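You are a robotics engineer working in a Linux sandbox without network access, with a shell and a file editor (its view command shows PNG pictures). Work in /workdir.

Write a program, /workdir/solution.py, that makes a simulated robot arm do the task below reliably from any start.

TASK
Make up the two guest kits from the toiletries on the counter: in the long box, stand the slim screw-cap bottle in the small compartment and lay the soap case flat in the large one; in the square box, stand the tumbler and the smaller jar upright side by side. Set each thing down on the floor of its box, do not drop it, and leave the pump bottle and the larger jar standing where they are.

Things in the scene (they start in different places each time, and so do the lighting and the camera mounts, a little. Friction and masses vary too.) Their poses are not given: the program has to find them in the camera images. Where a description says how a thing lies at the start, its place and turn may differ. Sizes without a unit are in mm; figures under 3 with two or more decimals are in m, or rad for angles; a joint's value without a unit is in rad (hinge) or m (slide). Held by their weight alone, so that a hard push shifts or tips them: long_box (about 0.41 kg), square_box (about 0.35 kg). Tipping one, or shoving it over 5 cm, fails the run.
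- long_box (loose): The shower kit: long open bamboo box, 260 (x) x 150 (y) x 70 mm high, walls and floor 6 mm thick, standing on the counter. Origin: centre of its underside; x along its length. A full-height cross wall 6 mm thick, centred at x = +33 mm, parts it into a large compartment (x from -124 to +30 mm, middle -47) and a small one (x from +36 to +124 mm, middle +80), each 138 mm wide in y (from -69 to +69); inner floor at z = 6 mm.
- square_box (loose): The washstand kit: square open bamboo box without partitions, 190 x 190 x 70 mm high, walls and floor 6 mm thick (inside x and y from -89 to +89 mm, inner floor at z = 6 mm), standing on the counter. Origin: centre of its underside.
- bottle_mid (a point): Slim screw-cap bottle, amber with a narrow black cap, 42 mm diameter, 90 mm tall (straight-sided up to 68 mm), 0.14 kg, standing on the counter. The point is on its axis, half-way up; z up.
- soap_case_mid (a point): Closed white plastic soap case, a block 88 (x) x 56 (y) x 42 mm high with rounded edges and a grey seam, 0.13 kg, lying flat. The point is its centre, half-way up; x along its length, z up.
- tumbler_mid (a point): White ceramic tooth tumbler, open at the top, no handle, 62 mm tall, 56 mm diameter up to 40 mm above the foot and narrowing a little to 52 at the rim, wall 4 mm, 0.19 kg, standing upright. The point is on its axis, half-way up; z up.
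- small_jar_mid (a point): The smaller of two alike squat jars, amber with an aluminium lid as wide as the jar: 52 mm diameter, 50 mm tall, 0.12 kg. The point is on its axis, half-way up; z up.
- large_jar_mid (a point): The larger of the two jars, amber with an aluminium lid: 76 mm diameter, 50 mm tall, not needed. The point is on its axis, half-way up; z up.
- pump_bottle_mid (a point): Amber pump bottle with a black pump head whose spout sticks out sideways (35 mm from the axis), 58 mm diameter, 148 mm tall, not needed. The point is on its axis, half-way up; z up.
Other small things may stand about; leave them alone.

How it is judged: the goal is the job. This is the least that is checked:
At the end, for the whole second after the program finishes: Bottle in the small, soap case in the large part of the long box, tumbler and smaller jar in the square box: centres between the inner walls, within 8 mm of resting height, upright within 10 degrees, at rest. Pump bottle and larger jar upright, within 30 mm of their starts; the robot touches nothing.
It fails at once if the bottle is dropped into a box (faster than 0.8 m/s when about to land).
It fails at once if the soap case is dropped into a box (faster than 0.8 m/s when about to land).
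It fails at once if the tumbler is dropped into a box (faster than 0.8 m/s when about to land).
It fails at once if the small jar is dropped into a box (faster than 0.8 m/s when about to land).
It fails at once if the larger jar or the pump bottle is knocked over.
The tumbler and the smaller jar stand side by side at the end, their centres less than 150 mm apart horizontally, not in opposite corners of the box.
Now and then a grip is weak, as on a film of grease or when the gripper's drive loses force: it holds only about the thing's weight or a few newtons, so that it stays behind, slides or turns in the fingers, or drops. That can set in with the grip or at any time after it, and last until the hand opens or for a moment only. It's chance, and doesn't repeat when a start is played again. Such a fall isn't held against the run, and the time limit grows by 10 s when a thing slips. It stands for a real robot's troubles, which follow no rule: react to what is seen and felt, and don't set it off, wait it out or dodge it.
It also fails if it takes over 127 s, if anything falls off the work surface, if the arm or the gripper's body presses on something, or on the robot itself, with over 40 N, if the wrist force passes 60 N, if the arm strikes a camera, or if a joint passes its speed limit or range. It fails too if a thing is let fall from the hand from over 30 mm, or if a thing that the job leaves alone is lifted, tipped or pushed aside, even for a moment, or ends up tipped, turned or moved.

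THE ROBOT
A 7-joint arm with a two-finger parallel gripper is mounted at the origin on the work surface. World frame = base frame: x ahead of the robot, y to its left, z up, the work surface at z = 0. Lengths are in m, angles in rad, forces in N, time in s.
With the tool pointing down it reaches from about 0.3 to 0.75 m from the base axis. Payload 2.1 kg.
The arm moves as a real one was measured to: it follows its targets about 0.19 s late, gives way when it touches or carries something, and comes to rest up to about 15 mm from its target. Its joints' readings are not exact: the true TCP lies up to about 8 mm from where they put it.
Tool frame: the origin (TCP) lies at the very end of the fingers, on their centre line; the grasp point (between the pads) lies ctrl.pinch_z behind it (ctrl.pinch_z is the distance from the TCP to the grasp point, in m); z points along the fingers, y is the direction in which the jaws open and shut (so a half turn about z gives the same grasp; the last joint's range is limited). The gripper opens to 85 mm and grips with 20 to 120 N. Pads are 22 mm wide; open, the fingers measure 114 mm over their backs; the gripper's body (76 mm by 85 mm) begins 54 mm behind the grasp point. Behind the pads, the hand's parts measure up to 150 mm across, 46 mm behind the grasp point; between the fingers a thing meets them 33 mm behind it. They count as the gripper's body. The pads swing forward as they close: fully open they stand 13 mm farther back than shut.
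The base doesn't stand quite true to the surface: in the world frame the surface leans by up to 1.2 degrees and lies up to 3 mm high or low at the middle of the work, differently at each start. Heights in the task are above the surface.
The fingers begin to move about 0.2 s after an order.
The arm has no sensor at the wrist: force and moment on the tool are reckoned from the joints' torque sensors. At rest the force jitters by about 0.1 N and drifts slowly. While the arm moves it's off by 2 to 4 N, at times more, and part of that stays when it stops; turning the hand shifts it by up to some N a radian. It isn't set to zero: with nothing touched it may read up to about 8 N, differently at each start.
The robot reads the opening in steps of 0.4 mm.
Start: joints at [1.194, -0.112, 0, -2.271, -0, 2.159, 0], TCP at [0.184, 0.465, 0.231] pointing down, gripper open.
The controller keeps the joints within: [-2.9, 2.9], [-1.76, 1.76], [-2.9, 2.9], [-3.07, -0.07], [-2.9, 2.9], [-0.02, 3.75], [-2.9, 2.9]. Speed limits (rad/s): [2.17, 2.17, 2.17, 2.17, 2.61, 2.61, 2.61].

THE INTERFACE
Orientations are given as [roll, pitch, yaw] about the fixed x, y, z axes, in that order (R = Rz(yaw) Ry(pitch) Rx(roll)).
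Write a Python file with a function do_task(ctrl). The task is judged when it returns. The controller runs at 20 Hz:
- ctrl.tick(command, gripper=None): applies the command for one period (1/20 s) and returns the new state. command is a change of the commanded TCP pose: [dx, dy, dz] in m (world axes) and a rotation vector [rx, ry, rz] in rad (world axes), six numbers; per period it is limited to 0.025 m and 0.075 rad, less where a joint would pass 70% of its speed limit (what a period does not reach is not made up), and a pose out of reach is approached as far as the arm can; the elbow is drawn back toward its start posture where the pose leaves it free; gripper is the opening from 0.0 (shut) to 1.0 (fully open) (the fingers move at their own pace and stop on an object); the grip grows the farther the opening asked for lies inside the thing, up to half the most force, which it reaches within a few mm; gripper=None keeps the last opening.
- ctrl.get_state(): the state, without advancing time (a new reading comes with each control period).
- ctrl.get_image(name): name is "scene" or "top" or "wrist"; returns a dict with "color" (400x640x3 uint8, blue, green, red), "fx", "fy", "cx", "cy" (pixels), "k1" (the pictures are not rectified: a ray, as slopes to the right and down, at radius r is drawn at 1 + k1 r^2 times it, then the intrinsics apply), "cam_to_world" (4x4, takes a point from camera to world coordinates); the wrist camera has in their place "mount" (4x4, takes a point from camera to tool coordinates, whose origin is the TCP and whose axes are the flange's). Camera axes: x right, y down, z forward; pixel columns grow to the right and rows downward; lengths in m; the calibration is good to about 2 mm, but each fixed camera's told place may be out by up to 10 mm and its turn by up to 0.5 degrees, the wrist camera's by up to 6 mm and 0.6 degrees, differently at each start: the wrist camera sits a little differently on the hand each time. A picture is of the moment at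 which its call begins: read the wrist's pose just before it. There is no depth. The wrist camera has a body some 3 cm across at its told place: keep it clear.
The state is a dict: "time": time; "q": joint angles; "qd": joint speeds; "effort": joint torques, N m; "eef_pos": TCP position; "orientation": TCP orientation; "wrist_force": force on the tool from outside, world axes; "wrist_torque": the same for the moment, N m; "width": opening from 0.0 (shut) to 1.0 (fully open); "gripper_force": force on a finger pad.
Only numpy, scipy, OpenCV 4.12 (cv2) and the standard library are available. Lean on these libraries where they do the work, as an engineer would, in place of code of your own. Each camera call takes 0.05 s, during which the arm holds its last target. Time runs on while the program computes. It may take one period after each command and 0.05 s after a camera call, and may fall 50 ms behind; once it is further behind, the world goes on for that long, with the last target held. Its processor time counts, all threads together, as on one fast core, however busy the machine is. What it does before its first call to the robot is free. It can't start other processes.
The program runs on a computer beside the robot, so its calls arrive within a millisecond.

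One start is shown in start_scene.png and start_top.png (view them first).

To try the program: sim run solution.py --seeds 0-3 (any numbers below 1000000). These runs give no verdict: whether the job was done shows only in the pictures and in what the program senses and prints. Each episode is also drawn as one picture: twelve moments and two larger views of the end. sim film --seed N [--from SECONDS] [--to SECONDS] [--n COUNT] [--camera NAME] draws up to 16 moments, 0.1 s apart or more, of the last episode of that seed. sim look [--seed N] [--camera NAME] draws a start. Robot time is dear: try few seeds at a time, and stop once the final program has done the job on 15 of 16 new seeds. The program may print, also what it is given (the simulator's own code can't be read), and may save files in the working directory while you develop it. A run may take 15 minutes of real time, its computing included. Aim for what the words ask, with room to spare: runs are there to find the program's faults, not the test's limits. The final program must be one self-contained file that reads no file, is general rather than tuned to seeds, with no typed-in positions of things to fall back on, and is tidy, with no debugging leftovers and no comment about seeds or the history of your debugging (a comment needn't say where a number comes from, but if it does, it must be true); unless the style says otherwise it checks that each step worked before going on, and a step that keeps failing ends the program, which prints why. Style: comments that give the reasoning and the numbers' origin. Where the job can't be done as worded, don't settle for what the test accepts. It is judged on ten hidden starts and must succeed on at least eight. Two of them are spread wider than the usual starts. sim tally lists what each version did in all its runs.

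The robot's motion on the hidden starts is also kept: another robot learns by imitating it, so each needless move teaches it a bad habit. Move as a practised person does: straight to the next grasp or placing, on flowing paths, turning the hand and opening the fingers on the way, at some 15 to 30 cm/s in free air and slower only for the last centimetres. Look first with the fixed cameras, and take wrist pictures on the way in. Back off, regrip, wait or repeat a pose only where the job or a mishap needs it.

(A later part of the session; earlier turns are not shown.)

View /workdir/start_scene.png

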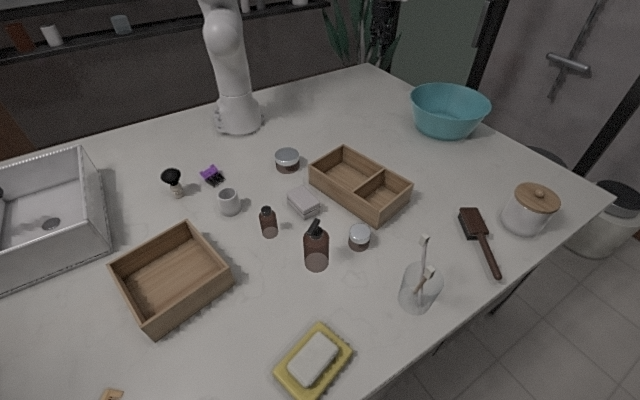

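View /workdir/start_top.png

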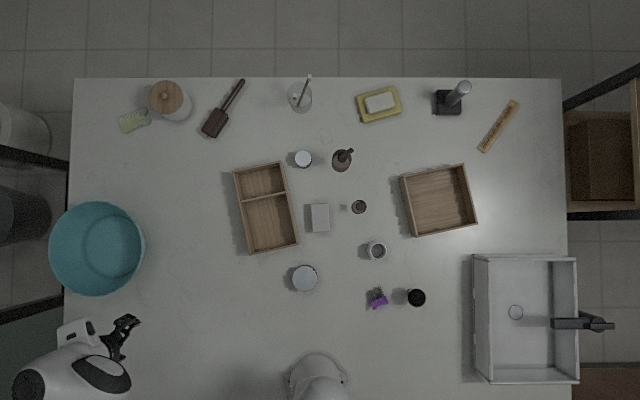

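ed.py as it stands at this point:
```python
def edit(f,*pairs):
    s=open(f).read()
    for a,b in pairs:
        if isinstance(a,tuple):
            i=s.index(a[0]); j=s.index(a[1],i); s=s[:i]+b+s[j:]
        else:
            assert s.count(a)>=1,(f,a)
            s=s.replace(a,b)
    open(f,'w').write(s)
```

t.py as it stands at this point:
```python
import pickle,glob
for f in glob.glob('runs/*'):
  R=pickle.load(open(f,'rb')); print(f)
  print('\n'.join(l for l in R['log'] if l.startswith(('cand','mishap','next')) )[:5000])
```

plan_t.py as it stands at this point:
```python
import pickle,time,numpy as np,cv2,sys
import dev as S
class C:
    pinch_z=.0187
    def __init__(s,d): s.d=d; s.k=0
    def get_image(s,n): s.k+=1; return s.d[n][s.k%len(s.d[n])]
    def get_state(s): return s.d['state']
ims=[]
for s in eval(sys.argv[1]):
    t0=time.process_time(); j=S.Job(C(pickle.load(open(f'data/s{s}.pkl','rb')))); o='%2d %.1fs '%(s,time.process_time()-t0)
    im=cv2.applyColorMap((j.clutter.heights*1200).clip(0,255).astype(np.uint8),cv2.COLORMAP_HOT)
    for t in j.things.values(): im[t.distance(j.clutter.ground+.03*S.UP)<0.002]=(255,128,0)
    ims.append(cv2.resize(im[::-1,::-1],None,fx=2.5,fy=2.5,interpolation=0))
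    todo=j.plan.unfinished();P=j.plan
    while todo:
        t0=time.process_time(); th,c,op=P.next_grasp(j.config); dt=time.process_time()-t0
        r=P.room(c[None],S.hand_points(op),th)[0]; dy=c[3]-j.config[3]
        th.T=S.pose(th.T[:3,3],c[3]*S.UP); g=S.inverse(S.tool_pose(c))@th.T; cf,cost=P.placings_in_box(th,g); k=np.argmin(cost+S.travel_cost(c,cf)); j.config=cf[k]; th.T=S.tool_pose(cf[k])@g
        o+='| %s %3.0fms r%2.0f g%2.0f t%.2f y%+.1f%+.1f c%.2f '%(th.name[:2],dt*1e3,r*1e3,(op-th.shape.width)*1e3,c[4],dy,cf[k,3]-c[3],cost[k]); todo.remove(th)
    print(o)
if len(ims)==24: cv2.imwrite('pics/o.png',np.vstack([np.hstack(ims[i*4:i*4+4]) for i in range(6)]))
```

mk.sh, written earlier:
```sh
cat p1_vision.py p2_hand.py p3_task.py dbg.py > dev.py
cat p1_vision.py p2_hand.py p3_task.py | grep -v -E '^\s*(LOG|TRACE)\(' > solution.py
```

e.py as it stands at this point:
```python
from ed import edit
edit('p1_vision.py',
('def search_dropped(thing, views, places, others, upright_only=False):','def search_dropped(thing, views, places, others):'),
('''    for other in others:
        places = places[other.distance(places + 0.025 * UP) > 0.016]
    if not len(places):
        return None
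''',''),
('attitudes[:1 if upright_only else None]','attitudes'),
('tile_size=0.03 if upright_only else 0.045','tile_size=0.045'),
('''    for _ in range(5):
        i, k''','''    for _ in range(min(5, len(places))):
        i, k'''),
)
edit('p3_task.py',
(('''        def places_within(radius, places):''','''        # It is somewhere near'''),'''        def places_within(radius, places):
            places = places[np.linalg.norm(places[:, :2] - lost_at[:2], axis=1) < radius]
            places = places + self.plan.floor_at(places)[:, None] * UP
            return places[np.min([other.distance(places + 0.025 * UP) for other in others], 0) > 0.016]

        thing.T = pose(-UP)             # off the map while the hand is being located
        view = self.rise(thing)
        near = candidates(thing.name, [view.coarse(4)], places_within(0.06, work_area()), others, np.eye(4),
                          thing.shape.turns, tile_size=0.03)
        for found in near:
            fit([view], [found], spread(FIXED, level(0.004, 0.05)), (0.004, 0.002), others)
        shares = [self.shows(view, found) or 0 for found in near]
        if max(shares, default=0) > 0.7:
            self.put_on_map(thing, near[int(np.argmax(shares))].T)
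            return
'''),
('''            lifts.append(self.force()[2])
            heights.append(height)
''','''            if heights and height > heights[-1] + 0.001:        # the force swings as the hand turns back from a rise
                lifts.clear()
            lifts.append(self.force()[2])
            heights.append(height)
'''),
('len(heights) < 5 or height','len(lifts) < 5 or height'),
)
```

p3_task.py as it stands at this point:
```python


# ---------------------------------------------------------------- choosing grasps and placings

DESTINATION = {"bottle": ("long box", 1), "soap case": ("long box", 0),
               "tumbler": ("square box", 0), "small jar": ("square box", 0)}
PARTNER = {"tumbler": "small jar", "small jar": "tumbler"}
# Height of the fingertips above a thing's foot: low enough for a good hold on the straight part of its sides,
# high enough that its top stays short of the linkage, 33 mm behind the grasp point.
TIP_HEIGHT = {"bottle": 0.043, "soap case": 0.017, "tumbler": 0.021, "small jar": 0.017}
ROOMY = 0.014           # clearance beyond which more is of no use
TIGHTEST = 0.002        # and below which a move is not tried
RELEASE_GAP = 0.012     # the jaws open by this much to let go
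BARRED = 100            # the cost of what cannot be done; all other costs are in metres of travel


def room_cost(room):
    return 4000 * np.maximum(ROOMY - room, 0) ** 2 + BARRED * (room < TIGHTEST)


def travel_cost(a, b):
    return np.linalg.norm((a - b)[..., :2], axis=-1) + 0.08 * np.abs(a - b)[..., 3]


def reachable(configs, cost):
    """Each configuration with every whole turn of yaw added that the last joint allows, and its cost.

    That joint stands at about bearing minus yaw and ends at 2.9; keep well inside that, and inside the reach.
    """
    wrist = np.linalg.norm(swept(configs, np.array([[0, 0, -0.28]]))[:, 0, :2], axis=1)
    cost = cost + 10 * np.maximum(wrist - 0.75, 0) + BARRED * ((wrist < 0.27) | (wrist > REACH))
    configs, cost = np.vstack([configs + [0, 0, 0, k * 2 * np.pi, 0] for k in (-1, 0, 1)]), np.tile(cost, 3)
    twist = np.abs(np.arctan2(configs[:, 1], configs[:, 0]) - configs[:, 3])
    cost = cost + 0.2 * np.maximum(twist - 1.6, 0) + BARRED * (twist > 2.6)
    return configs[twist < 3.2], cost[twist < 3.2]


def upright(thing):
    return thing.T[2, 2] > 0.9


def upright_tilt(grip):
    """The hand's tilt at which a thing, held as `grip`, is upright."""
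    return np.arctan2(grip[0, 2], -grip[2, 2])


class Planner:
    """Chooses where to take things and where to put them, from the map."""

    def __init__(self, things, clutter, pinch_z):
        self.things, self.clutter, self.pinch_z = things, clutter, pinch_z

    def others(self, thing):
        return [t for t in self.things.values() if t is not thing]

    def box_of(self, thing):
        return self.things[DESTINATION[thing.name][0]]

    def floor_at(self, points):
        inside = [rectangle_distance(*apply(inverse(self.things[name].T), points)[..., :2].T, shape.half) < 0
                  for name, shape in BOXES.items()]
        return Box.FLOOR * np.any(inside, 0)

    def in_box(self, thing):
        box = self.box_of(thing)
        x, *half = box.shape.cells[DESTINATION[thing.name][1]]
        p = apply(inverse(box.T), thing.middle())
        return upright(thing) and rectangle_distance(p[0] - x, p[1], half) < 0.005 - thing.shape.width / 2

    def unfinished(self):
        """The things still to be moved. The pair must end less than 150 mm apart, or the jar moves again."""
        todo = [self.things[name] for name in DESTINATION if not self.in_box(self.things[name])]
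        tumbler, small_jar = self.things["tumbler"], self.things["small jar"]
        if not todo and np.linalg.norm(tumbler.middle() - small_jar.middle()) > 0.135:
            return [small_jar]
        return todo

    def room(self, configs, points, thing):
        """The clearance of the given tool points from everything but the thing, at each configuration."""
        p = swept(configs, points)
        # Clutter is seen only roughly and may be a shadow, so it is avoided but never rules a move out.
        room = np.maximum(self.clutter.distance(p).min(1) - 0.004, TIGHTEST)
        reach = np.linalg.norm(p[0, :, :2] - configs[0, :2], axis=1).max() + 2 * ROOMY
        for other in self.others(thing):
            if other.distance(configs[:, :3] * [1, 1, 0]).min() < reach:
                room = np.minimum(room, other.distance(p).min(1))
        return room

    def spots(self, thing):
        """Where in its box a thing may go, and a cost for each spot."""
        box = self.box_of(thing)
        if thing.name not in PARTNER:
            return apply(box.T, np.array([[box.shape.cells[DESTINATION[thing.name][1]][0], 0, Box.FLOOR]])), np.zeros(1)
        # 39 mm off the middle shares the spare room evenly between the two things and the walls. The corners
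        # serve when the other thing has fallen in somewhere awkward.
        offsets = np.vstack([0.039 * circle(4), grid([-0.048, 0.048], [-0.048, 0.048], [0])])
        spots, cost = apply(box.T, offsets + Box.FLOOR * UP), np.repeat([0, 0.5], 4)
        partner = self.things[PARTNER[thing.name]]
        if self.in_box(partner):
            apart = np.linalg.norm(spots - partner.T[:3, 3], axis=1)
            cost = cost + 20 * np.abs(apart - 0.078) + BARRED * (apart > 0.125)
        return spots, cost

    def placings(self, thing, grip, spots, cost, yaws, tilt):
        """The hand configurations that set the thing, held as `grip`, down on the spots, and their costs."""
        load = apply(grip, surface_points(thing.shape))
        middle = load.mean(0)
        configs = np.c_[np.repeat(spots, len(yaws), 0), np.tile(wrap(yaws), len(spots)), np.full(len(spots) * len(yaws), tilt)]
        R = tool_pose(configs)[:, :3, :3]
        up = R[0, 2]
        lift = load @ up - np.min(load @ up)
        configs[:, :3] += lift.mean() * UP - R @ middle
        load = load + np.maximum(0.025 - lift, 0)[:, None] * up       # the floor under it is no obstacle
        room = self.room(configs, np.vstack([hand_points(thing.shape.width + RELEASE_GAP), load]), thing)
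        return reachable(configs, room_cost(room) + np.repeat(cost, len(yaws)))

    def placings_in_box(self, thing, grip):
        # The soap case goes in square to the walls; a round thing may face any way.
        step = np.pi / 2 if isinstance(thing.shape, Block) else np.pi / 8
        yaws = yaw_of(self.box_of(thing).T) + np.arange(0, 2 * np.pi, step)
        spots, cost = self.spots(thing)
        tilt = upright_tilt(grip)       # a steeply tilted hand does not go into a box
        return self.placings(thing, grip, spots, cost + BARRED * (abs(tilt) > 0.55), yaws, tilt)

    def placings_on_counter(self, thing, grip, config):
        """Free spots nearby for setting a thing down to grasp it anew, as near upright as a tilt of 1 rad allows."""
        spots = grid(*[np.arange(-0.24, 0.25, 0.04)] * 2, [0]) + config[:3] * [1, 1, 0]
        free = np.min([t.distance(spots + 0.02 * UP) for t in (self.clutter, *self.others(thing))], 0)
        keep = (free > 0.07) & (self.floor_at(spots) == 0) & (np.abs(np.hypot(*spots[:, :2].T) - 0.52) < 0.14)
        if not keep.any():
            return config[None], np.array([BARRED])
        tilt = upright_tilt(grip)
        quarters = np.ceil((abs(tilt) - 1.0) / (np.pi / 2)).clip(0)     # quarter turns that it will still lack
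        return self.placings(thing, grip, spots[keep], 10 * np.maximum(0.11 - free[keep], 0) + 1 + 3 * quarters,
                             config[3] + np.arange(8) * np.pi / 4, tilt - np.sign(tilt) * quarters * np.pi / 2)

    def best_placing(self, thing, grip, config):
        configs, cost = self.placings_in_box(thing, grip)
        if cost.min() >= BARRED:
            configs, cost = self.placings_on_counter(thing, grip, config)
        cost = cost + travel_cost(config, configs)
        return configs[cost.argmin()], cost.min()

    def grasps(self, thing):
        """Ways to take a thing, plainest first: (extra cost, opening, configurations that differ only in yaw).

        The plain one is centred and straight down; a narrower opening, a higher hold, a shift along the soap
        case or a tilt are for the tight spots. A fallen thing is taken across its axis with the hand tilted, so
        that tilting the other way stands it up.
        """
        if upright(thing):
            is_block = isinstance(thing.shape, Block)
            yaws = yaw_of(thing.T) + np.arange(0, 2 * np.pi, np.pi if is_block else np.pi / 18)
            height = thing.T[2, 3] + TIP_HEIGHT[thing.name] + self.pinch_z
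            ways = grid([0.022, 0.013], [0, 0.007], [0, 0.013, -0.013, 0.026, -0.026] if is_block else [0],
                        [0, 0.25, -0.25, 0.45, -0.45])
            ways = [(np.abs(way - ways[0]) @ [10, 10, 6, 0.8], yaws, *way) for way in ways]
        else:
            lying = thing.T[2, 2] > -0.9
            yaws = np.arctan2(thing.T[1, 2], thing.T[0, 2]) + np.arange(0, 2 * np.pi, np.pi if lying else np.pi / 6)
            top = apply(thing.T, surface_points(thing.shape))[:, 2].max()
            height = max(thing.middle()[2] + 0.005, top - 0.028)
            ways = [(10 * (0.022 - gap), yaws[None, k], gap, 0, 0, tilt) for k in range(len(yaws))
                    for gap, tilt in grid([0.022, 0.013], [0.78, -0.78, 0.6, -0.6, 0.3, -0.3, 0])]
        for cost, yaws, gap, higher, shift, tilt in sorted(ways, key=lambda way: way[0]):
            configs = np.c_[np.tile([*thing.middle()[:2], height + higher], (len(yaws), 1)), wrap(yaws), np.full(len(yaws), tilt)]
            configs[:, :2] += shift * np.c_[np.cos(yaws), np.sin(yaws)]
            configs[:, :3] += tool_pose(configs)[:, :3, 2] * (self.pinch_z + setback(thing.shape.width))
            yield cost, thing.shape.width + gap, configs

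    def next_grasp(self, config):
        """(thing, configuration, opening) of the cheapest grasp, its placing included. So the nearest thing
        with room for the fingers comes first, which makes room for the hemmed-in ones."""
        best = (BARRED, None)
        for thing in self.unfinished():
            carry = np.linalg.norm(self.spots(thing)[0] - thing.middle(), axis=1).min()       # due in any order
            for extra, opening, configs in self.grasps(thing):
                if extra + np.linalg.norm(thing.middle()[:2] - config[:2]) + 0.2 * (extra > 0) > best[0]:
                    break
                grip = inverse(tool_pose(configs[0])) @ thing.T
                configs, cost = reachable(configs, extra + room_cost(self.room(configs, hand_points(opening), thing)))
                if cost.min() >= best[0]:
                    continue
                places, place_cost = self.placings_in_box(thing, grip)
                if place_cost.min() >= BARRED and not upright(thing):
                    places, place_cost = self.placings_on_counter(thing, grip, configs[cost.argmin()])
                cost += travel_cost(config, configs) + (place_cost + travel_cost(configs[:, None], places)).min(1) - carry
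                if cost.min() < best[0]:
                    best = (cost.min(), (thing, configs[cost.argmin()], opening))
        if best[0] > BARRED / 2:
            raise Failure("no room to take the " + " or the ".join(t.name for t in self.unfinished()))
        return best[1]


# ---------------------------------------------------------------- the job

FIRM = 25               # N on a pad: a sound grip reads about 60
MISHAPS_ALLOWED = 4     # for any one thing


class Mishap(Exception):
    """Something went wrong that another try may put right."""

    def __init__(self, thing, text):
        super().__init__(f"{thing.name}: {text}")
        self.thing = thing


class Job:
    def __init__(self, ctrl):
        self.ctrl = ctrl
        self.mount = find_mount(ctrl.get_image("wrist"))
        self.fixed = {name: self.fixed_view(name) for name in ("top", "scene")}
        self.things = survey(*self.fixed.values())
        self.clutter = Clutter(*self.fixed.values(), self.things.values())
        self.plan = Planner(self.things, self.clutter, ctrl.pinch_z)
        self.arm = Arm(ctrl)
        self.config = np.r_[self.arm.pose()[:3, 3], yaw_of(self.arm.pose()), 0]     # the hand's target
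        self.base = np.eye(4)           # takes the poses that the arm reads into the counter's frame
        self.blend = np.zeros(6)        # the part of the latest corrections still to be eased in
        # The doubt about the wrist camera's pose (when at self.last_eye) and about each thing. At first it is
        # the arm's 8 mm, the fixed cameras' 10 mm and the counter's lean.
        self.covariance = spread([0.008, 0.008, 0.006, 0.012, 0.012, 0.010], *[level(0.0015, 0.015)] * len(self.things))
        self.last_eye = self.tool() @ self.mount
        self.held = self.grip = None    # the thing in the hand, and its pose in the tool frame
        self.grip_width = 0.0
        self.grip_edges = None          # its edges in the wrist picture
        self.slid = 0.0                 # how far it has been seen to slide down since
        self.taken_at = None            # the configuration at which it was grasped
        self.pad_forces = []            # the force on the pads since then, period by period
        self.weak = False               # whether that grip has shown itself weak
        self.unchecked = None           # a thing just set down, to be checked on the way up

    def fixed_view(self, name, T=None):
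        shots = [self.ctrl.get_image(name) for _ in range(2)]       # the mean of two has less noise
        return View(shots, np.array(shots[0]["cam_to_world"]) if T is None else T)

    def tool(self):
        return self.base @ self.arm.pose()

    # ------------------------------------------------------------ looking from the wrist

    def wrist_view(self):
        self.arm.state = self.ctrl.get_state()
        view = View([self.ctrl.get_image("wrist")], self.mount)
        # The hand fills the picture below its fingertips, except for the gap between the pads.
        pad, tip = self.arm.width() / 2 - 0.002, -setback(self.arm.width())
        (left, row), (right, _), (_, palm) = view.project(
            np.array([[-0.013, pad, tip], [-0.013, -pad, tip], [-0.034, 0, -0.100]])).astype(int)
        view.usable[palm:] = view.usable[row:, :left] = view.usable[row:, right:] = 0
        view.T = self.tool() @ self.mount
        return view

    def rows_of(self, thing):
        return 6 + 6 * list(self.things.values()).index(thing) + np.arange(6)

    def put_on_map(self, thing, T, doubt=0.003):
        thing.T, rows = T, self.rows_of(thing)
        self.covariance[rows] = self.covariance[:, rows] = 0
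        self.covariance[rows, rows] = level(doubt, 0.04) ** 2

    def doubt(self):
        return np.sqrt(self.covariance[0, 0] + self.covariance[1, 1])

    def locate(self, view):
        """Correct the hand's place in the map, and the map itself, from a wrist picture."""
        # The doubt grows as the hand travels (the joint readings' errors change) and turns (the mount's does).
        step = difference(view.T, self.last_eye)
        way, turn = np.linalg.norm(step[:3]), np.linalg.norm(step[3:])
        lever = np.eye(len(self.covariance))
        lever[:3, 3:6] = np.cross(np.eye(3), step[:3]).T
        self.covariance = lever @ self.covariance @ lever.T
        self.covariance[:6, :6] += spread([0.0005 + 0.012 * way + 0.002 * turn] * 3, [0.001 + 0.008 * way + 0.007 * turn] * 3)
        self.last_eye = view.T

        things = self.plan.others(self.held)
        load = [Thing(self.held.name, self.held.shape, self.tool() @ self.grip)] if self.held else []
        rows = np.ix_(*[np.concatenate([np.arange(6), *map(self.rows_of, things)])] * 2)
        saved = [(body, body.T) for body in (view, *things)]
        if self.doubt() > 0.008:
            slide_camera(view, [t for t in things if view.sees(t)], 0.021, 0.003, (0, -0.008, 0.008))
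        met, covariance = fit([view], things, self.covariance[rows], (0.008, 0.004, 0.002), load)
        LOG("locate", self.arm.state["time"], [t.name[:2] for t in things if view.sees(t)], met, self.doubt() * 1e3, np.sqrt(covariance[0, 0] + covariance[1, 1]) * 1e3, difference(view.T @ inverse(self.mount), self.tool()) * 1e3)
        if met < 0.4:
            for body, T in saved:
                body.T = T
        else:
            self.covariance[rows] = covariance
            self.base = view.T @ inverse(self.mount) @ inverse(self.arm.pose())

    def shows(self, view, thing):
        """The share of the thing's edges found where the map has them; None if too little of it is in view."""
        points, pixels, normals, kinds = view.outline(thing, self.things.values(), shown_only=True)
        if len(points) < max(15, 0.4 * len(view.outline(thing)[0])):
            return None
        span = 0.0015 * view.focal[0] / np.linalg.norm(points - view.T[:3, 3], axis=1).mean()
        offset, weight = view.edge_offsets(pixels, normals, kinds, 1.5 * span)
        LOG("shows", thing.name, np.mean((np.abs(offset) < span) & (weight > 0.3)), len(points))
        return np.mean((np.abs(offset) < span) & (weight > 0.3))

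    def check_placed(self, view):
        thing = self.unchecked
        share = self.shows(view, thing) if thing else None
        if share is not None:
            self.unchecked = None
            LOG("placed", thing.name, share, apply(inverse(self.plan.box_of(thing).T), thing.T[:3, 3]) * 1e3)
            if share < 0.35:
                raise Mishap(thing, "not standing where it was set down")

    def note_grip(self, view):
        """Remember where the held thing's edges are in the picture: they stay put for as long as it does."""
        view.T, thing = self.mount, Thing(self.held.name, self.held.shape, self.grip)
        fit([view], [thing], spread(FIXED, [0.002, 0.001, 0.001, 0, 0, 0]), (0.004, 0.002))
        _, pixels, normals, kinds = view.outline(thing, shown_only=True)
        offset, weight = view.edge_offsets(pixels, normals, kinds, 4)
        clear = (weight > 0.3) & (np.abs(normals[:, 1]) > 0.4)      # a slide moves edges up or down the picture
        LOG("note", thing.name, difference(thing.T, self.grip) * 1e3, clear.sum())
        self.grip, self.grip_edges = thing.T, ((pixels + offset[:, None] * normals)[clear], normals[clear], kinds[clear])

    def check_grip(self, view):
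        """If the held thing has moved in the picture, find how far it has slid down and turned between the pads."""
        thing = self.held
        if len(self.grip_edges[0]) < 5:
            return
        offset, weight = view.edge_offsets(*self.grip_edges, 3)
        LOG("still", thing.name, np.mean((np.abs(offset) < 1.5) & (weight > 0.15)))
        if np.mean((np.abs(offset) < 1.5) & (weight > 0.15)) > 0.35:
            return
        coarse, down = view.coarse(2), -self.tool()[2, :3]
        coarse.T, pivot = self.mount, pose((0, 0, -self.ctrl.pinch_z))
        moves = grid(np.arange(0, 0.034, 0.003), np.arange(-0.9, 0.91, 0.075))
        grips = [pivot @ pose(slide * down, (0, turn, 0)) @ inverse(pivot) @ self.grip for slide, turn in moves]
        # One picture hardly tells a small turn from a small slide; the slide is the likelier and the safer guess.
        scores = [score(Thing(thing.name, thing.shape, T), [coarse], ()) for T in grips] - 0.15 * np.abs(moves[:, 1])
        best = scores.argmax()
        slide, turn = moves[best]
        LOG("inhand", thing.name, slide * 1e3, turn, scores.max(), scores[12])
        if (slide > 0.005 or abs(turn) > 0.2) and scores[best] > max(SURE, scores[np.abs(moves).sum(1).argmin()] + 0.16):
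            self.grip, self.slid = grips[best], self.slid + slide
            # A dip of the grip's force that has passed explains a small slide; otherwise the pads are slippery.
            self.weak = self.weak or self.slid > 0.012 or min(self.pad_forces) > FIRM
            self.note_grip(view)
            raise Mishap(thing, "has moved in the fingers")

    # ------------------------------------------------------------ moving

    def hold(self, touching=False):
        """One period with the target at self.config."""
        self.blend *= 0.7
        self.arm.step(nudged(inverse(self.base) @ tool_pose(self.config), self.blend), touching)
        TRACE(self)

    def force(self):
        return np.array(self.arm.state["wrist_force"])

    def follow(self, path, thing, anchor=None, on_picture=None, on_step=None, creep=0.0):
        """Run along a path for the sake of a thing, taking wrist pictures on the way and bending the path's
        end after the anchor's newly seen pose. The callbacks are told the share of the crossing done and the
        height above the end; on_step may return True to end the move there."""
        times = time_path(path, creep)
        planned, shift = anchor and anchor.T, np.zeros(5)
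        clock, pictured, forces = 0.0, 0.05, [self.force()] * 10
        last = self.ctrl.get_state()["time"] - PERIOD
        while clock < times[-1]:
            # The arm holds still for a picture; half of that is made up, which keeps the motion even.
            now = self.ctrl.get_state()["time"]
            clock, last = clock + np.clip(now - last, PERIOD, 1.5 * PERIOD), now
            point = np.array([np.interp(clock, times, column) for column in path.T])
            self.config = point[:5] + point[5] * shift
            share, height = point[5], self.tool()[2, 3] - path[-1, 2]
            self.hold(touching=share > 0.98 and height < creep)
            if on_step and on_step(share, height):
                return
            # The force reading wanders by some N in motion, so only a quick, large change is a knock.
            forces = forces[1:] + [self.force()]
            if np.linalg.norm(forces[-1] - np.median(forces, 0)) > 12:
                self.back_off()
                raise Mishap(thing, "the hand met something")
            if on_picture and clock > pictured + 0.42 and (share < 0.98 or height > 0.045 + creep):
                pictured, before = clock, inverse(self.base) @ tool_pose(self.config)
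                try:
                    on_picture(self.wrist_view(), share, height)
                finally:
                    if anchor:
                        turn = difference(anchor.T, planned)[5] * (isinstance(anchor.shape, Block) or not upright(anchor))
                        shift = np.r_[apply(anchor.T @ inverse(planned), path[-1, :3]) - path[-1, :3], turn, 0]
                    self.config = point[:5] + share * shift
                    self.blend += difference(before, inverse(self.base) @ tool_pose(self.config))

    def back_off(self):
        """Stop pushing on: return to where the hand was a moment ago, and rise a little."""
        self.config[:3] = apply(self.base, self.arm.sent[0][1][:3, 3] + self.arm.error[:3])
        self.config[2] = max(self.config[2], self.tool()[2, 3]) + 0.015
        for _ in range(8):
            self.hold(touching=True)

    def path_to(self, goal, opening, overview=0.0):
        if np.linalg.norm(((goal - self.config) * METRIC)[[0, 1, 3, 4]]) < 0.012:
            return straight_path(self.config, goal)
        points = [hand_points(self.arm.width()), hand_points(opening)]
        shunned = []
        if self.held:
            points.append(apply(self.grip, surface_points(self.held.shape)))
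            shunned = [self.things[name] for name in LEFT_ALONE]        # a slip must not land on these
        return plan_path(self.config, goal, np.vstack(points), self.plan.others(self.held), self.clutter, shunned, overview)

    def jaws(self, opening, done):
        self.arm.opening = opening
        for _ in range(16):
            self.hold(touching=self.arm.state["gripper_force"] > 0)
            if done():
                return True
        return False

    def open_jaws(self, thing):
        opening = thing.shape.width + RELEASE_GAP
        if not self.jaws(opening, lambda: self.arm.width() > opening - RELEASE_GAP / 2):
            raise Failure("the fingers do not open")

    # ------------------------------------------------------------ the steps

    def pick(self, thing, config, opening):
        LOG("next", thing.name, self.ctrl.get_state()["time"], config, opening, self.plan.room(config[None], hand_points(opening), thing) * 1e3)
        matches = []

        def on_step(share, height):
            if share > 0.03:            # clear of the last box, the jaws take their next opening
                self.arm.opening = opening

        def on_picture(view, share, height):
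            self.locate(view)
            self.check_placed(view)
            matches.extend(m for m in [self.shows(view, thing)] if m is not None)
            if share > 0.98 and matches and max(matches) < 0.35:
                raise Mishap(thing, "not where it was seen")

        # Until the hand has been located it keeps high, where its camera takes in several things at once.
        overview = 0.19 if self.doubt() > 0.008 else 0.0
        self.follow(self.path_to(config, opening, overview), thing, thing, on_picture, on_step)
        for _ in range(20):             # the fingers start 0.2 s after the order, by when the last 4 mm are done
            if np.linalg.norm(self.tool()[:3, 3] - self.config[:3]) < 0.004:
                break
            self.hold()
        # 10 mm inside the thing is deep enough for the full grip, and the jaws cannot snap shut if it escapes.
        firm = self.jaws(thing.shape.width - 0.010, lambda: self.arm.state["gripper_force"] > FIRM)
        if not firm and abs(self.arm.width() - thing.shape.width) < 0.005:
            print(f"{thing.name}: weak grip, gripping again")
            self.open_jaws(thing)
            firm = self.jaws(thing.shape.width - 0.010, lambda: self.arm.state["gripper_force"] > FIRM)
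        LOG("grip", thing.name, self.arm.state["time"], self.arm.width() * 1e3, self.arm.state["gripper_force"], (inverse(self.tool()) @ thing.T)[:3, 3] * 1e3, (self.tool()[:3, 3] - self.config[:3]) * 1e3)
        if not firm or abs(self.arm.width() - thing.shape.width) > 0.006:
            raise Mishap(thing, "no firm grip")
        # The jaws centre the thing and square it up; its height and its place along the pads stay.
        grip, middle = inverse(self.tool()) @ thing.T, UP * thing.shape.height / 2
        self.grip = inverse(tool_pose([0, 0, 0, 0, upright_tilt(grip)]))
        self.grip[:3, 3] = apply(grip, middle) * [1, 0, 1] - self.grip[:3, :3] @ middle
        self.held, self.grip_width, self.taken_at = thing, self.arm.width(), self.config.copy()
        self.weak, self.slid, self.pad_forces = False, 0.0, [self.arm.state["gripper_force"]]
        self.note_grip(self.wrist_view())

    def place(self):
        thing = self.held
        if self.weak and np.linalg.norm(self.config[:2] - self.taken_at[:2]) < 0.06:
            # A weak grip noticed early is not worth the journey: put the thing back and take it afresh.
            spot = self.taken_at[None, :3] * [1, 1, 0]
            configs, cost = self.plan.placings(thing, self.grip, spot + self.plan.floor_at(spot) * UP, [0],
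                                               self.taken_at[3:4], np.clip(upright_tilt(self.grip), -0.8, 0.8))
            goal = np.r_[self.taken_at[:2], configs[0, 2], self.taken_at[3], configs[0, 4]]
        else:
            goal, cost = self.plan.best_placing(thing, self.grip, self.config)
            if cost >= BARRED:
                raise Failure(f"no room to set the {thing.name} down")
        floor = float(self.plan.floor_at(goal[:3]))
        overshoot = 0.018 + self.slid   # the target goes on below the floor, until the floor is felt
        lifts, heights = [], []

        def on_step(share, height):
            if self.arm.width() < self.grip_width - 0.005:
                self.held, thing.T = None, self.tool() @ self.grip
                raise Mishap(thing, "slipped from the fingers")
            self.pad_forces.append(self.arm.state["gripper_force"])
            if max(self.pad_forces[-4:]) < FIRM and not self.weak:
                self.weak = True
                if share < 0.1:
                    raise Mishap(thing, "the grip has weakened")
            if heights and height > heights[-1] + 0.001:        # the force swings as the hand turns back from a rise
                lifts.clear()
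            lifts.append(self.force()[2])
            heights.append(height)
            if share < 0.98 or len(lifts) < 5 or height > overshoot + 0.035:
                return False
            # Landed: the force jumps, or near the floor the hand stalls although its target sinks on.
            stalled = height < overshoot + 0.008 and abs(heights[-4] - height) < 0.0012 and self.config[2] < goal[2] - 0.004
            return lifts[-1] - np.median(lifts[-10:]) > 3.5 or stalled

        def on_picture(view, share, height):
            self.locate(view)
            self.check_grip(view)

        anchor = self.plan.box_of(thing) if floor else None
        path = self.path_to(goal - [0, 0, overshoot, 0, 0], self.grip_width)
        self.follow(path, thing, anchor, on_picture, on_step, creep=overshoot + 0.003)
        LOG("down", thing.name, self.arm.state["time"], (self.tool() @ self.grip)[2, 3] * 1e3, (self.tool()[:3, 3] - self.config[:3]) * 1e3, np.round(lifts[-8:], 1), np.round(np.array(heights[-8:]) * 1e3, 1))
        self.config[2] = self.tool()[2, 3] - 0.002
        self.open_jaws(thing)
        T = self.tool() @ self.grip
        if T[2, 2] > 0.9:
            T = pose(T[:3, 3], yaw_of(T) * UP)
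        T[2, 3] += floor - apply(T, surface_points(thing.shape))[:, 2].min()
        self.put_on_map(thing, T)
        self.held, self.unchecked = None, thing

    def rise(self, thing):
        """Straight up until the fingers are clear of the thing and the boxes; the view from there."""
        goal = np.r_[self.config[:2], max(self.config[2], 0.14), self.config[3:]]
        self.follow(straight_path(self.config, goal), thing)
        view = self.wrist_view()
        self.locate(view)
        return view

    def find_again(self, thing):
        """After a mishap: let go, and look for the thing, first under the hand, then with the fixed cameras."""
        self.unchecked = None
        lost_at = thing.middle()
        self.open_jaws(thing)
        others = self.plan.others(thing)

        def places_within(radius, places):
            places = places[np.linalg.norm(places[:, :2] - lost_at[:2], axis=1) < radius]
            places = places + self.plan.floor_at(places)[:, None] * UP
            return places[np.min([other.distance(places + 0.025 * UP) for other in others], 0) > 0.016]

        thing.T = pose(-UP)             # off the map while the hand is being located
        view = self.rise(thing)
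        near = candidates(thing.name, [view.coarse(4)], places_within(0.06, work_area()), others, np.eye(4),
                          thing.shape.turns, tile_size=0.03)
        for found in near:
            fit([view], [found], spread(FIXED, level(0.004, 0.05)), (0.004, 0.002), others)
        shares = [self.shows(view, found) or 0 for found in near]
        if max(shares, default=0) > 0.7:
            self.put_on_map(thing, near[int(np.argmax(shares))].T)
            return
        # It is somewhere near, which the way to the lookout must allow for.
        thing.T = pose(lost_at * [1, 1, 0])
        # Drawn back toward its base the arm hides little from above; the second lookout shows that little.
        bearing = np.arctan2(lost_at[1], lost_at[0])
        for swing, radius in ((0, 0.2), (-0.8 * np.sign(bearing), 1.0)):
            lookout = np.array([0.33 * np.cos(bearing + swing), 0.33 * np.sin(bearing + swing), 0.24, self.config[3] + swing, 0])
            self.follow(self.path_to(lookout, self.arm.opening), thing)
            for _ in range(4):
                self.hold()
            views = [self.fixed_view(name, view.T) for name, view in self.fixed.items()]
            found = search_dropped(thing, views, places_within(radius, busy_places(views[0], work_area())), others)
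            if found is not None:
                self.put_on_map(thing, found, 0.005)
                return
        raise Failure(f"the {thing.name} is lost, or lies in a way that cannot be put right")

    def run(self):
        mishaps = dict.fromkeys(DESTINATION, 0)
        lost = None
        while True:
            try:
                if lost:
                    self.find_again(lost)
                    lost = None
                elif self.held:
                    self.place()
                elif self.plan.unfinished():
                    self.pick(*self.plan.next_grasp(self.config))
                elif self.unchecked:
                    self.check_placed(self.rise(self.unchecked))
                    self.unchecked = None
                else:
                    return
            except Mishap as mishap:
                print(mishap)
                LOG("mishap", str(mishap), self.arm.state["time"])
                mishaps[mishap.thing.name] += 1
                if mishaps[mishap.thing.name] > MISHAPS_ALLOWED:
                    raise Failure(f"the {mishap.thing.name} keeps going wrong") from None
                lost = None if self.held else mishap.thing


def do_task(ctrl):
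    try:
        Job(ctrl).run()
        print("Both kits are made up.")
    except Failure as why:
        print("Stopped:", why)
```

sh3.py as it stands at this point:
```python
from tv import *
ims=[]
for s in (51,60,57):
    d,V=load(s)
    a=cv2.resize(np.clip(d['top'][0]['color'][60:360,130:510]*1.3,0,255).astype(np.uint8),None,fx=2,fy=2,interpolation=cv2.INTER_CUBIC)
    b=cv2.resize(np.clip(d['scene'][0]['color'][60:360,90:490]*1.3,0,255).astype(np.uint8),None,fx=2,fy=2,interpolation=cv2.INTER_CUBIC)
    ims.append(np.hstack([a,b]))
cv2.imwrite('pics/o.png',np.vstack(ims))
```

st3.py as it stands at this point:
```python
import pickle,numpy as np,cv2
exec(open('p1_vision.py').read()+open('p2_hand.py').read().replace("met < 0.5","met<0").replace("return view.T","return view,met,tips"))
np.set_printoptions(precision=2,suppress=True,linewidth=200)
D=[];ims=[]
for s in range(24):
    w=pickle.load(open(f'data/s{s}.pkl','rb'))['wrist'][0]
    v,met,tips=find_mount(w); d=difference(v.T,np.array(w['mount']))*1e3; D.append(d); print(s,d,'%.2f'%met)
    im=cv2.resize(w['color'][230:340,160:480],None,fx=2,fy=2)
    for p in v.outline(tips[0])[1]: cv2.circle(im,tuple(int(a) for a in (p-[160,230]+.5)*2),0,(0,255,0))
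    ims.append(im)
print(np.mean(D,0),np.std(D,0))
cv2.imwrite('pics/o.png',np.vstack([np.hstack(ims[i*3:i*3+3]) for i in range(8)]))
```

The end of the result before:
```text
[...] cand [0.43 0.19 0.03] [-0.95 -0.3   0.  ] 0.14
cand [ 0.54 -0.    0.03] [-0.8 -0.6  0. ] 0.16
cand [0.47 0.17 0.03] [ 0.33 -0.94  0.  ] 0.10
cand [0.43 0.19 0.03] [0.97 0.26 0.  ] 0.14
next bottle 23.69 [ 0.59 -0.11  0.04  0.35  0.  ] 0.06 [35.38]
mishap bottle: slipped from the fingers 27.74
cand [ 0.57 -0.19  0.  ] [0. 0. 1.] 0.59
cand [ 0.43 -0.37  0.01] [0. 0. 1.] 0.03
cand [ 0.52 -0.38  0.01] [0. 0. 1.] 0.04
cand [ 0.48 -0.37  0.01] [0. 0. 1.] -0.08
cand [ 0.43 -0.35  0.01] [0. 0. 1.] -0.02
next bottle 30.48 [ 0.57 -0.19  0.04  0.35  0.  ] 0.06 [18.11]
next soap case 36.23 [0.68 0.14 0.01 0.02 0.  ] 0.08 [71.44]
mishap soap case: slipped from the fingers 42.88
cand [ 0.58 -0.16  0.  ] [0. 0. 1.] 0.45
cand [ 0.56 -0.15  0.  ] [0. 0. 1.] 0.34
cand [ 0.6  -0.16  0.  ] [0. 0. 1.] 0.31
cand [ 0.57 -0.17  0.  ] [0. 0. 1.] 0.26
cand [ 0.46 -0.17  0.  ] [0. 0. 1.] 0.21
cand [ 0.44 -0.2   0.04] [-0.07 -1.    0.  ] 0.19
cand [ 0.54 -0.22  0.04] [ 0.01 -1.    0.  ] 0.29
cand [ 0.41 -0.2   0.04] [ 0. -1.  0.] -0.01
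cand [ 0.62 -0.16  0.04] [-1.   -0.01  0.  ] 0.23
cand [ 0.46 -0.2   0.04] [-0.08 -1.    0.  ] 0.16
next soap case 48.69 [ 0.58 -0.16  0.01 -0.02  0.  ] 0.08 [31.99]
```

```bash
cd /workdir; cat > e.py <<'E'
from ed import edit
edit('p3_task.py',
(('''        spots = grid(*[np.arange(-0.24''','''        return self.placings(thing, grip, spots[keep]'''),
'''        tilt = upright_tilt(grip)
        quarters = np.ceil((abs(tilt) - 1.0) / (np.pi / 2)).clip(0)     # quarter turns that it will still lack
        # One that is still to be righted goes to mid-reach, where the hand can lean over it either way.
        leeway = 0.04 if quarters else 0.14
        spots = grid(*[np.arange(-0.24, 0.25, 0.04)] * 2, [0]) + config[:3] * [1, 1, 0]
        free = np.min([t.distance(spots + 0.02 * UP) for t in (self.clutter, *self.others(thing))], 0)
        keep = (free > 0.07) & (self.floor_at(spots) == 0) & (np.abs(np.hypot(*spots[:, :2].T) - 0.51) < leeway)
        if not keep.any():
            return config[None], np.array([BARRED])
'''),
('MISHAPS_ALLOWED = 4     # for any one thing','TRIES_ALLOWED = 10      # grasps and mishaps together, for any one thing; one slip takes up to three'),
(('''    def run(self):''','''def do_task'''),'''    def count_try(self, thing):
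        self.tries[thing.name] += 1
        if self.tries[thing.name] > TRIES_ALLOWED:
            raise Failure(f"the {thing.name} keeps going wrong")

    def run(self):
        lost = None
        while True:
            try:
                if lost:
                    self.find_again(lost)
                    lost = None
                elif self.held:
                    self.place()
                elif self.plan.unfinished():
                    self.pick(*self.plan.next_grasp(self.config))
                elif self.unchecked:
                    self.check_placed(self.rise(self.unchecked))
                    self.unchecked = None
                else:
                    return
            except Mishap as mishap:
                print(mishap)
                LOG("mishap", str(mishap), self.arm.state["time"])
                self.count_try(mishap.thing)
                lost = None if self.held else mishap.thing


'''),
('''        matches = []

''','''        self.count_try(thing)
        matches = []

'''),
('''to be checked on the way up
''','''to be checked on the way up
        self.tries = dict.fromkeys(DESTINATION, 0)
'''),
)
E
python3 e.py; sh mk.sh; python3 - <<'E'
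import pickle,glob
for f in glob.glob('/workdir/runs/*'):
  R=pickle.load(open(f,'rb'))
  print([l for l in R['log'] if l.startswith(('shows',))][:30])
E
sim film --seed 15 --from 6 --to 60 --n 16 --camera top
```

```text
['shows tumbler 0.82 38', 'shows tumbler 0.89 84', 'shows tumbler 0.94 82', 'shows tumbler 0.47 73', 'shows tumbler 0.42 73', 'shows tumbler 0.35 83', 'shows tumbler 0.35 84', 'shows tumbler 0.44 84', 'shows small jar 0.84 31', 'shows small jar 0.91 66', 'shows small jar 0.97 63', 'shows small jar 0.14 65', 'shows small jar 0.08 63', 'shows small jar 0.06 64', 'shows small jar 0.03 64', 'shows small jar 0.05 63', 'shows bottle 1.00 45', 'shows bottle 0.98 59', 'shows bottle 0.09 45', 'shows bottle 0.34 41', 'shows bottle 0.24 33', 'shows bottle 0.58 59', 'shows bottle 0.96 28', 'shows bottle 1.00 59', 'shows bottle 0.98 59', 'shows bottle 1.00 59', 'shows soap case 0.45 64', 'shows soap case 0.33 55', 'shows soap case 0.18 38', 'shows soap case 0.26 38']
picture: /workdir/pics/part_2_15.png
```

```bash
cd /workdir; cat > t.py <<'E'
import pickle,numpy as np,cv2
R=pickle.load(open('old/r1799216431_4220.pkl','rb'))
t=np.array([x[0]['time'] for x in R['trace']]); p=np.array([x[0]['eef_pos'] for x in R['trace']]); w=np.array([x[0]['width'] for x in R['trace']])
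yaw=np.unwrap([x[0]['orientation'][2] for x in R['trace']])
v=np.linalg.norm(np.diff(p,axis=0),axis=1)/np.diff(t)
im=np.full((900,1600,3),255,np.uint8)
def pl(x,y,c): cv2.polylines(im,[np.c_[x,y].astype(np.int32)],False,c,1,cv2.LINE_AA)
for k in (0,.1,.2,.3): pl([0,1600],[330-k*1000]*2,(200,200,200))
pl(t[1:]*48,330-v*1000,(0,0,200)); pl(t*48,330-p[:,2]*1000,(200,0,0)); pl(t*48,500-w*120,(0,120,0)); pl(t*48,450-yaw*40,(0,0,0))
pl(450-p[:,1]*800,1000-p[:,0]*700,(0,0,0)); pl(1250-p[:,1]*800,880-p[:,2]*1200,(0,0,0))
cv2.imwrite('pics/o.png',im)
E
python3 t.py; python3 -m pyflakes solution.py 2>&1 | head; awk 'length>120{print FILENAME": "FNR": "length}' solution.py; grep -n -i -E 'LOG|TRACE|seed|debug' solution.py; sed -n 322,352p p1_vision.py
```

View /workdir/pics/o.png

```text
solution.py: 318: 124
solution.py: 440: 123
solution.py: 767: 155
solution.py: 891: 121
solution.py: 1006: 127
solution.py: 1066: 130
solution.py: 1087: 122
solution.py: 1174: 126
solution.py: 1215: 121
solution.py: 1233: 121
solution.py: 1279: 122
solution.py: 1299: 124
solution.py: 1386: 124
solution.py: 1440: 129
718:            contrast = cv2.morphologyEx(light, cv2.MORPH_GRADIENT, np.ones((3, 3)))
720:            marked = cv2.morphologyEx(marked, cv2.MORPH_CLOSE, np.ones((5, 5)))
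833:# Fitted to logged free moves, which it matches to about 2 mm: the arm stands where it was sent LAG_AGES ago, less
    def sees(self, thing):
        points = apply(thing.T, thing.shape.edges(apply(inverse(thing.T), self.T[:3, 3]))[::3, :3])
        return self.usable.ravel()[self.index(self.project(points))].sum() >= 3

    def outline(self, thing, others=(), shown_only=False):
        """The thing's edges not hidden by others: points in space, pixels, outward normals, kinds."""
        rows = thing.shape.edges(apply(inverse(thing.T), self.T[:3, 3]))
        points = apply(thing.T, rows[:, :3])
        keep = np.ones(len(points), bool)
        if shown_only:
            keep = self.usable.ravel()[self.index(self.project(points))] > 0
        keep[keep] = self.unhidden(points[keep], thing, others)
        rows, points = rows[keep], points[keep]
        R = thing.T[:3, :3].T
        pixels, ahead, outside = self.project(np.array([points, points + 1e-3 * rows[:, 3:6] @ R,
                                                        points + 1e-3 * rows[:, 6:9] @ R]))
        normals = (ahead - pixels)[:, ::-1] * [1, -1]
        normals /= np.linalg.norm(normals, axis=1, keepdims=True) + 1e-9
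        normals[((outside - pixels) * normals).sum(1) < 0] *= -1
        return points, pixels, normals, rows[:, 9]

    def unhidden(self, points, thing, others):
        keep = np.ones(len(points), bool)
        others = [o for o in others if o is not thing]
        if others:
            rays = self.T[:3, 3] - points
            rays /= np.linalg.norm(rays, axis=1, keepdims=True)
            for other in others:
                # Only rays that pass the other's bounding sphere need to be followed.
                to_other = other.middle() - points
                bound = np.hypot(other.shape.radius, other.shape.height / 2) + 0.003
```

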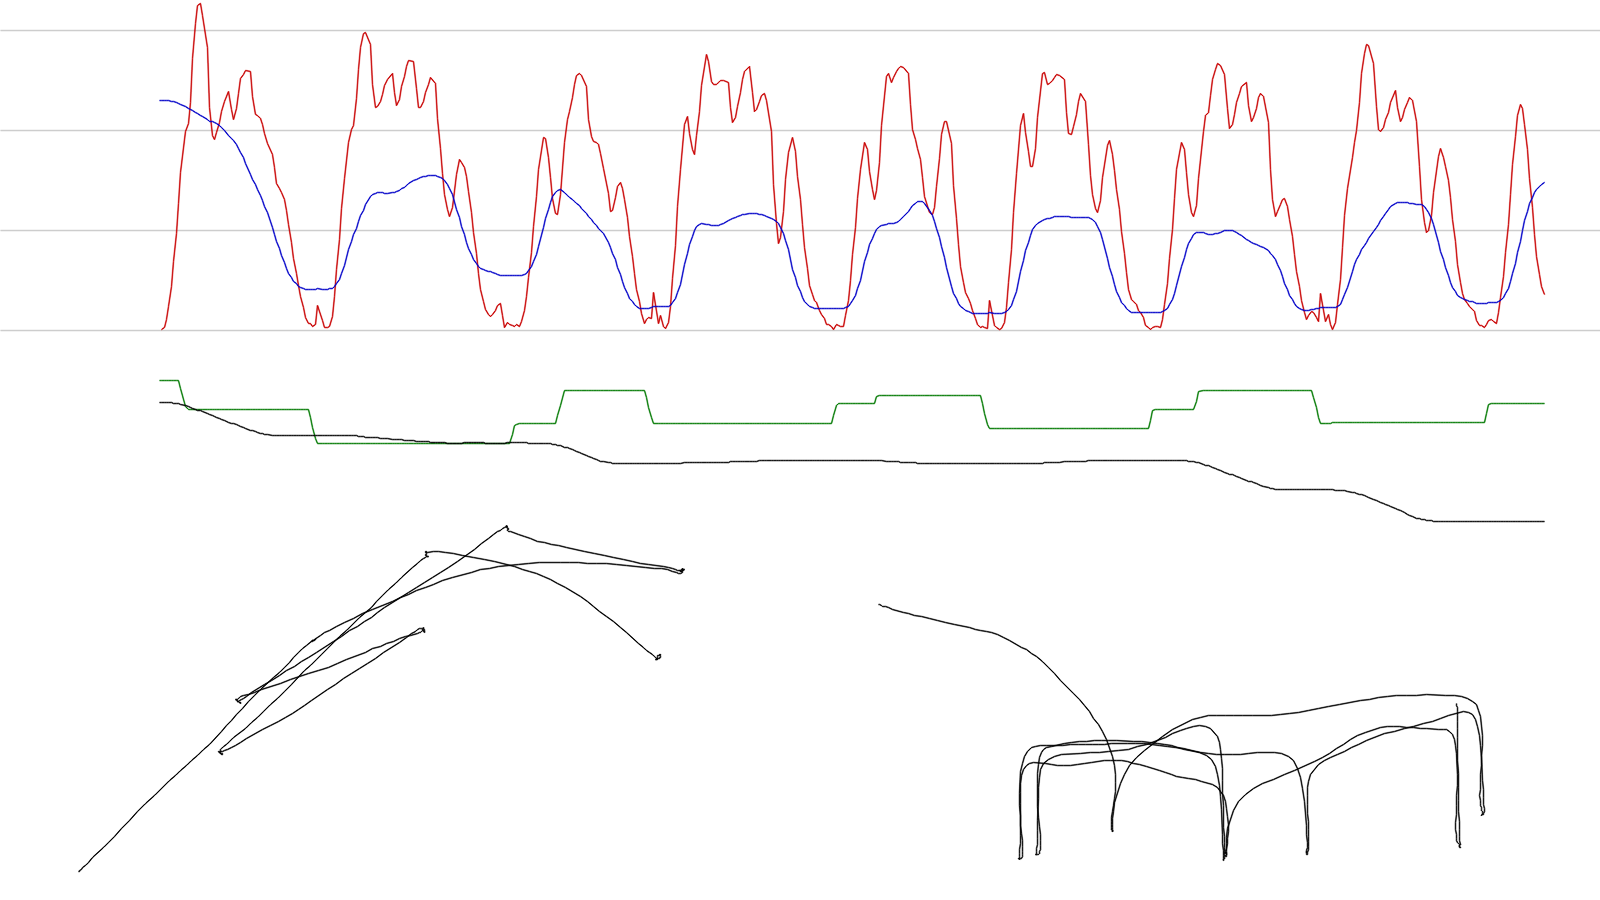

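```bash
cd /workdir; awk 'length>120{print FNR": "$0}' solution.py; python3 - <<'E'
import ast
t=ast.parse(open('/workdir/solution.py').read())
loads={n.id for n in ast.walk(t) if isinstance(n,ast.Name) and isinstance(n.ctx,ast.Load)}|{n.attr for n in ast.walk(t) if isinstance(n,ast.Attribute) and isinstance(n.ctx,ast.Load)}
for n in ast.walk(t):
    if isinstance(n,(ast.FunctionDef,ast.ClassDef)) and n.name not in loads: print('unused def',n.name)
    if isinstance(n,ast.Attribute) and isinstance(n.ctx,ast.Store) and n.attr not in loads: print('unused attr',n.attr)
    if isinstance(n,ast.Name) and isinstance(n.ctx,ast.Store) and n.id not in loads: print('unused',n.id)
    if isinstance(n,ast.FunctionDef):
        l={m.id for m in ast.walk(n) if isinstance(m,ast.Name) and isinstance(m.ctx,ast.Load)}
        for m in ast.walk(n):
            if isinstance(m,ast.Name) and isinstance(m.ctx,ast.Store) and m.id not in l and m.id!='_': print(n.name,'local',m.id)
        for a in n.args.args:
            if a.arg not in l and a.arg!='self': print(n.name,'arg',a.arg)
E
```

```text
318:             colours = np.clip([plain, np.minimum(plain, (light - 82) / 15), amber, (100 - light) / 30], -1, 1) * self.usable
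440:             rim, hollow = (view.image.reshape(-1, 3)[view.index(pixels[mouth] + side * normals[mouth] + shift[:, None]), 0]
767:     thing; its first two thirds stay above `overview`. Returns configurations about PATH_STEP apart, with the share of the crossing done as a sixth column.
891:         give = J @ np.linalg.solve(JOINT_SPRING + J.T @ TOOL_SPRING @ J, DRAG * self.rate + FRICTION * self.slack + BIAS)
1006:         configs = np.c_[np.repeat(spots, len(yaws), 0), np.tile(wrap(yaws), len(spots)), np.full(len(spots) * len(yaws), tilt)]
1066:             configs = np.c_[np.tile([*thing.middle()[:2], height + higher], (len(yaws), 1)), wrap(yaws), np.full(len(yaws), tilt)]
1087:                 cost += travel_cost(config, configs) + (place_cost + travel_cost(configs[:, None], places)).min(1) - carry
1174:         self.covariance[:6, :6] += spread([0.0005 + 0.012 * way + 0.002 * turn] * 3, [0.001 + 0.008 * way + 0.007 * turn] * 3)
1215:         self.grip, self.grip_edges = thing.T, ((pixels + offset[:, None] * normals)[clear], normals[clear], kinds[clear])
1233:         if (slide > 0.005 or abs(turn) > 0.2) and scores[best] > max(SURE, scores[np.abs(moves).sum(1).argmin()] + 0.16):
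1279:                         turn = difference(anchor.T, planned)[5] * (isinstance(anchor.shape, Block) or not upright(anchor))
1299:         return plan_path(self.config, goal, np.vstack(points), self.plan.others(self.held), self.clutter, shunned, overview)
1386:             stalled = height < overshoot + 0.008 and abs(heights[-4] - height) < 0.0012 and self.config[2] < goal[2] - 0.004
1440:             lookout = np.array([0.33 * np.cos(bearing + swing), 0.33 * np.sin(bearing + swing), 0.24, self.config[3] + swing, 0])
unused def do_task
edges arg eye
unused _
on_step arg height
on_picture arg height
on_picture arg share
on_picture arg height
unused _
unused _
unused _
unused _
unused _
unused _
unused _
unused _
unused _
unused _
unused _
unused _
unused _
unused _
unused _
unused _
unused _
```

```bash
cd /workdir; cat > e.py <<'E'
from ed import edit
edit('p1_vision.py',
('''            colours = np.clip([plain, np.minimum(plain, (light - 82) / 15), amber, (100 - light) / 30], -1, 1) * self.usable
''','''            lit, dark = np.minimum(plain, (light - 82) / 15), (100 - light) / 30
            colours = np.clip([plain, lit, amber, dark], -1, 1) * self.usable
'''),
('''            rim, hollow = (view.image.reshape(-1, 3)[view.index(pixels[mouth] + side * normals[mouth] + shift[:, None]), 0]
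''','''            light = view.image.reshape(-1, 3)[:, 0]
            rim, hollow = (light[view.index(pixels[mouth] + side * normals[mouth] + shift[:, None])]
'''))
edit('p2_hand.py',
('Returns configurations about PATH_STEP apart, with the share of the crossing done as a sixth column.','Returns configurations about PATH_STEP apart, with the\n    share of the crossing done as a sixth column.'),
('''        give = J @ np.linalg.solve(JOINT_SPRING + J.T @ TOOL_SPRING @ J, DRAG * self.rate + FRICTION * self.slack + BIAS)
''','''        torque = DRAG * self.rate + FRICTION * self.slack + BIAS
        give = J @ np.linalg.solve(JOINT_SPRING + J.T @ TOOL_SPRING @ J, torque)
'''))
edit('p3_task.py',
('''        configs = np.c_[np.repeat(spots, len(yaws), 0), np.tile(wrap(yaws), len(spots)), np.full(len(spots) * len(yaws), tilt)]
''','''        configs = np.array([[*spot, yaw, tilt] for spot in spots for yaw in wrap(yaws)])
'''),
('''np.c_[np.tile([*thing.middle()[:2], height + higher], (len(yaws), 1)), wrap(yaws), np.full(len(yaws), tilt)]''','''grid(*thing.middle()[:2], height + higher, wrap(yaws), tilt)'''),
('''                cost += travel_cost(config, configs) + (place_cost + travel_cost(configs[:, None], places)).min(1) - carry
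''','''                onward = (place_cost + travel_cost(configs[:, None], places)).min(1)
                cost += travel_cost(config, configs) + onward - carry
'''),
('''spread([0.0005 + 0.012 * way + 0.002 * turn] * 3, [0.001''','''spread([0.0005 + 0.012 * way + 0.002 * turn] * 3,
                                          [0.001'''),
('''        self.grip, self.grip_edges = thing.T, ((pixels + offset[:, None] * normals)[clear], normals[clear], kinds[clear])
''','''        self.grip = thing.T
        self.grip_edges = (pixels + offset[:, None] * normals)[clear], normals[clear], kinds[clear]
'''),
('''        if (slide > 0.005 or abs(turn) > 0.2) and scores[best] > max(SURE, scores[np.abs(moves).sum(1).argmin()] + 0.16):
''','''        unmoved = scores[np.abs(moves).sum(1).argmin()]
        if (slide > 0.005 or abs(turn) > 0.2) and scores[best] > max(SURE, unmoved + 0.16):
'''),
('''                        turn = difference(anchor.T, planned)[5] * (isinstance(anchor.shape, Block) or not upright(anchor))
''','''                        has_heading = isinstance(anchor.shape, Block) or not upright(anchor)
                        turn = difference(anchor.T, planned)[5] * has_heading
'''),
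('''        return plan_path(self.config, goal, np.vstack(points), self.plan.others(self.held), self.clutter, shunned, overview)
''','''        obstacles = self.plan.others(self.held)
        return plan_path(self.config, goal, np.vstack(points), obstacles, self.clutter, shunned, overview)
'''),
('''            stalled = height < overshoot + 0.008 and abs(heights[-4] - height) < 0.0012 and self.config[2] < goal[2] - 0.004
''','''            stalled = (height < overshoot + 0.008 and abs(heights[-4] - height) < 0.0012
                       and self.config[2] < goal[2] - 0.004)
'''),
('''            lookout = np.array([0.33 * np.cos(bearing + swing), 0.33 * np.sin(bearing + swing), 0.24, self.config[3] + swing, 0])
''','''            x, y = 0.33 * np.cos(bearing + swing), 0.33 * np.sin(bearing + swing)
            lookout = np.array([x, y, 0.24, self.config[3] + swing, 0])
'''))
E
python3 e.py; sh mk.sh; awk 'length>120{print FNR": "$0}' solution.py; OMP_NUM_THREADS=1 python3 plan_t.py "[0,21,49]"; mv runs/* old/; sim run solution.py --seeds 200-203; sim tally | tail -2
```

```text
 0 3.1s | sm  19ms r16 g22 t0.00 y+0.4-0.2 c0.03 | bo   6ms r56 g22 t0.00 y-1.2-0.1 c0.00 | tu  19ms r27 g22 t0.00 y-0.9-0.1 c0.02 | so  20ms r10 g22 t0.00 y+1.0+1.3 c0.05 
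21 2.6s | bo   4ms r42 g22 t0.00 y-0.1-0.9 c0.00 | tu  83ms r55 g22 t0.00 y-0.1-0.3 c0.00 | sm  81ms r51 g22 t0.00 y-0.1+0.1 c0.00 | so  75ms r 5 g13 t0.25 y+1.4+0.1 c0.05 
49 2.3s | sm  23ms r76 g22 t0.00 y-0.1+0.0 c0.03 | bo   3ms r25 g22 t0.00 y-0.5-0.0 c0.00 | tu  62ms r17 g22 t0.00 y+0.0+0.5 c0.07 | so  80ms r 4 g22 t0.00 y-1.2+1.8 c0.05 
seed 200: ran (32.02 s, 3.02 s of it while the program computed)
  peaks (forces smoothed over 0.04 s; joint_speed as a share of its limit): {'wrist_N': 10.56, 'joint_speed': 0.42}
  printed:
    Both kits are made up.
seed 201: ran (33.36 s, 2.91 s of it while the program computed)
  peaks (forces smoothed over 0.04 s; joint_speed as a share of its limit): {'wrist_N': 9.4, 'joint_speed': 0.32}
  printed:
    Both kits are made up.
seed 202: ran (36.17 s, 2.97 s of it while the program computed)
  peaks (forces smoothed over 0.04 s; joint_speed as a share of its limit): {'wrist_N': 9.74, 'joint_speed': 0.43}
  printed:
    Both kits are made up.
seed 203: ran (32.04 s, 2.54 s of it while the program computed)
  peaks (forces smoothed over 0.04 s; joint_speed as a share of its limit): {'wrist_N': 9.36, 'joint_speed': 0.39}
  printed:
    Both kits are made up.
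seed 200 drawn, picture: /workdir/pics/film_91_200.png
seed 201 drawn, picture: /workdir/pics/film_91_201.png
seed 202 drawn, picture: /workdir/pics/film_91_202.png
seed 203 drawn, picture: /workdir/pics/film_91_203.png
4 run
version 10, t1.py: 2 runs, on seeds 15-16; peak wrist force 24 N, highest fall 138 mm, largest shift of a thing to be left alone 3 mm
version 11, solution.py as it stands: 4 runs, on seeds 200-203; peak wrist force 11 N, highest fall 0 mm, largest shift of a thing to be left alone 0 mm
```

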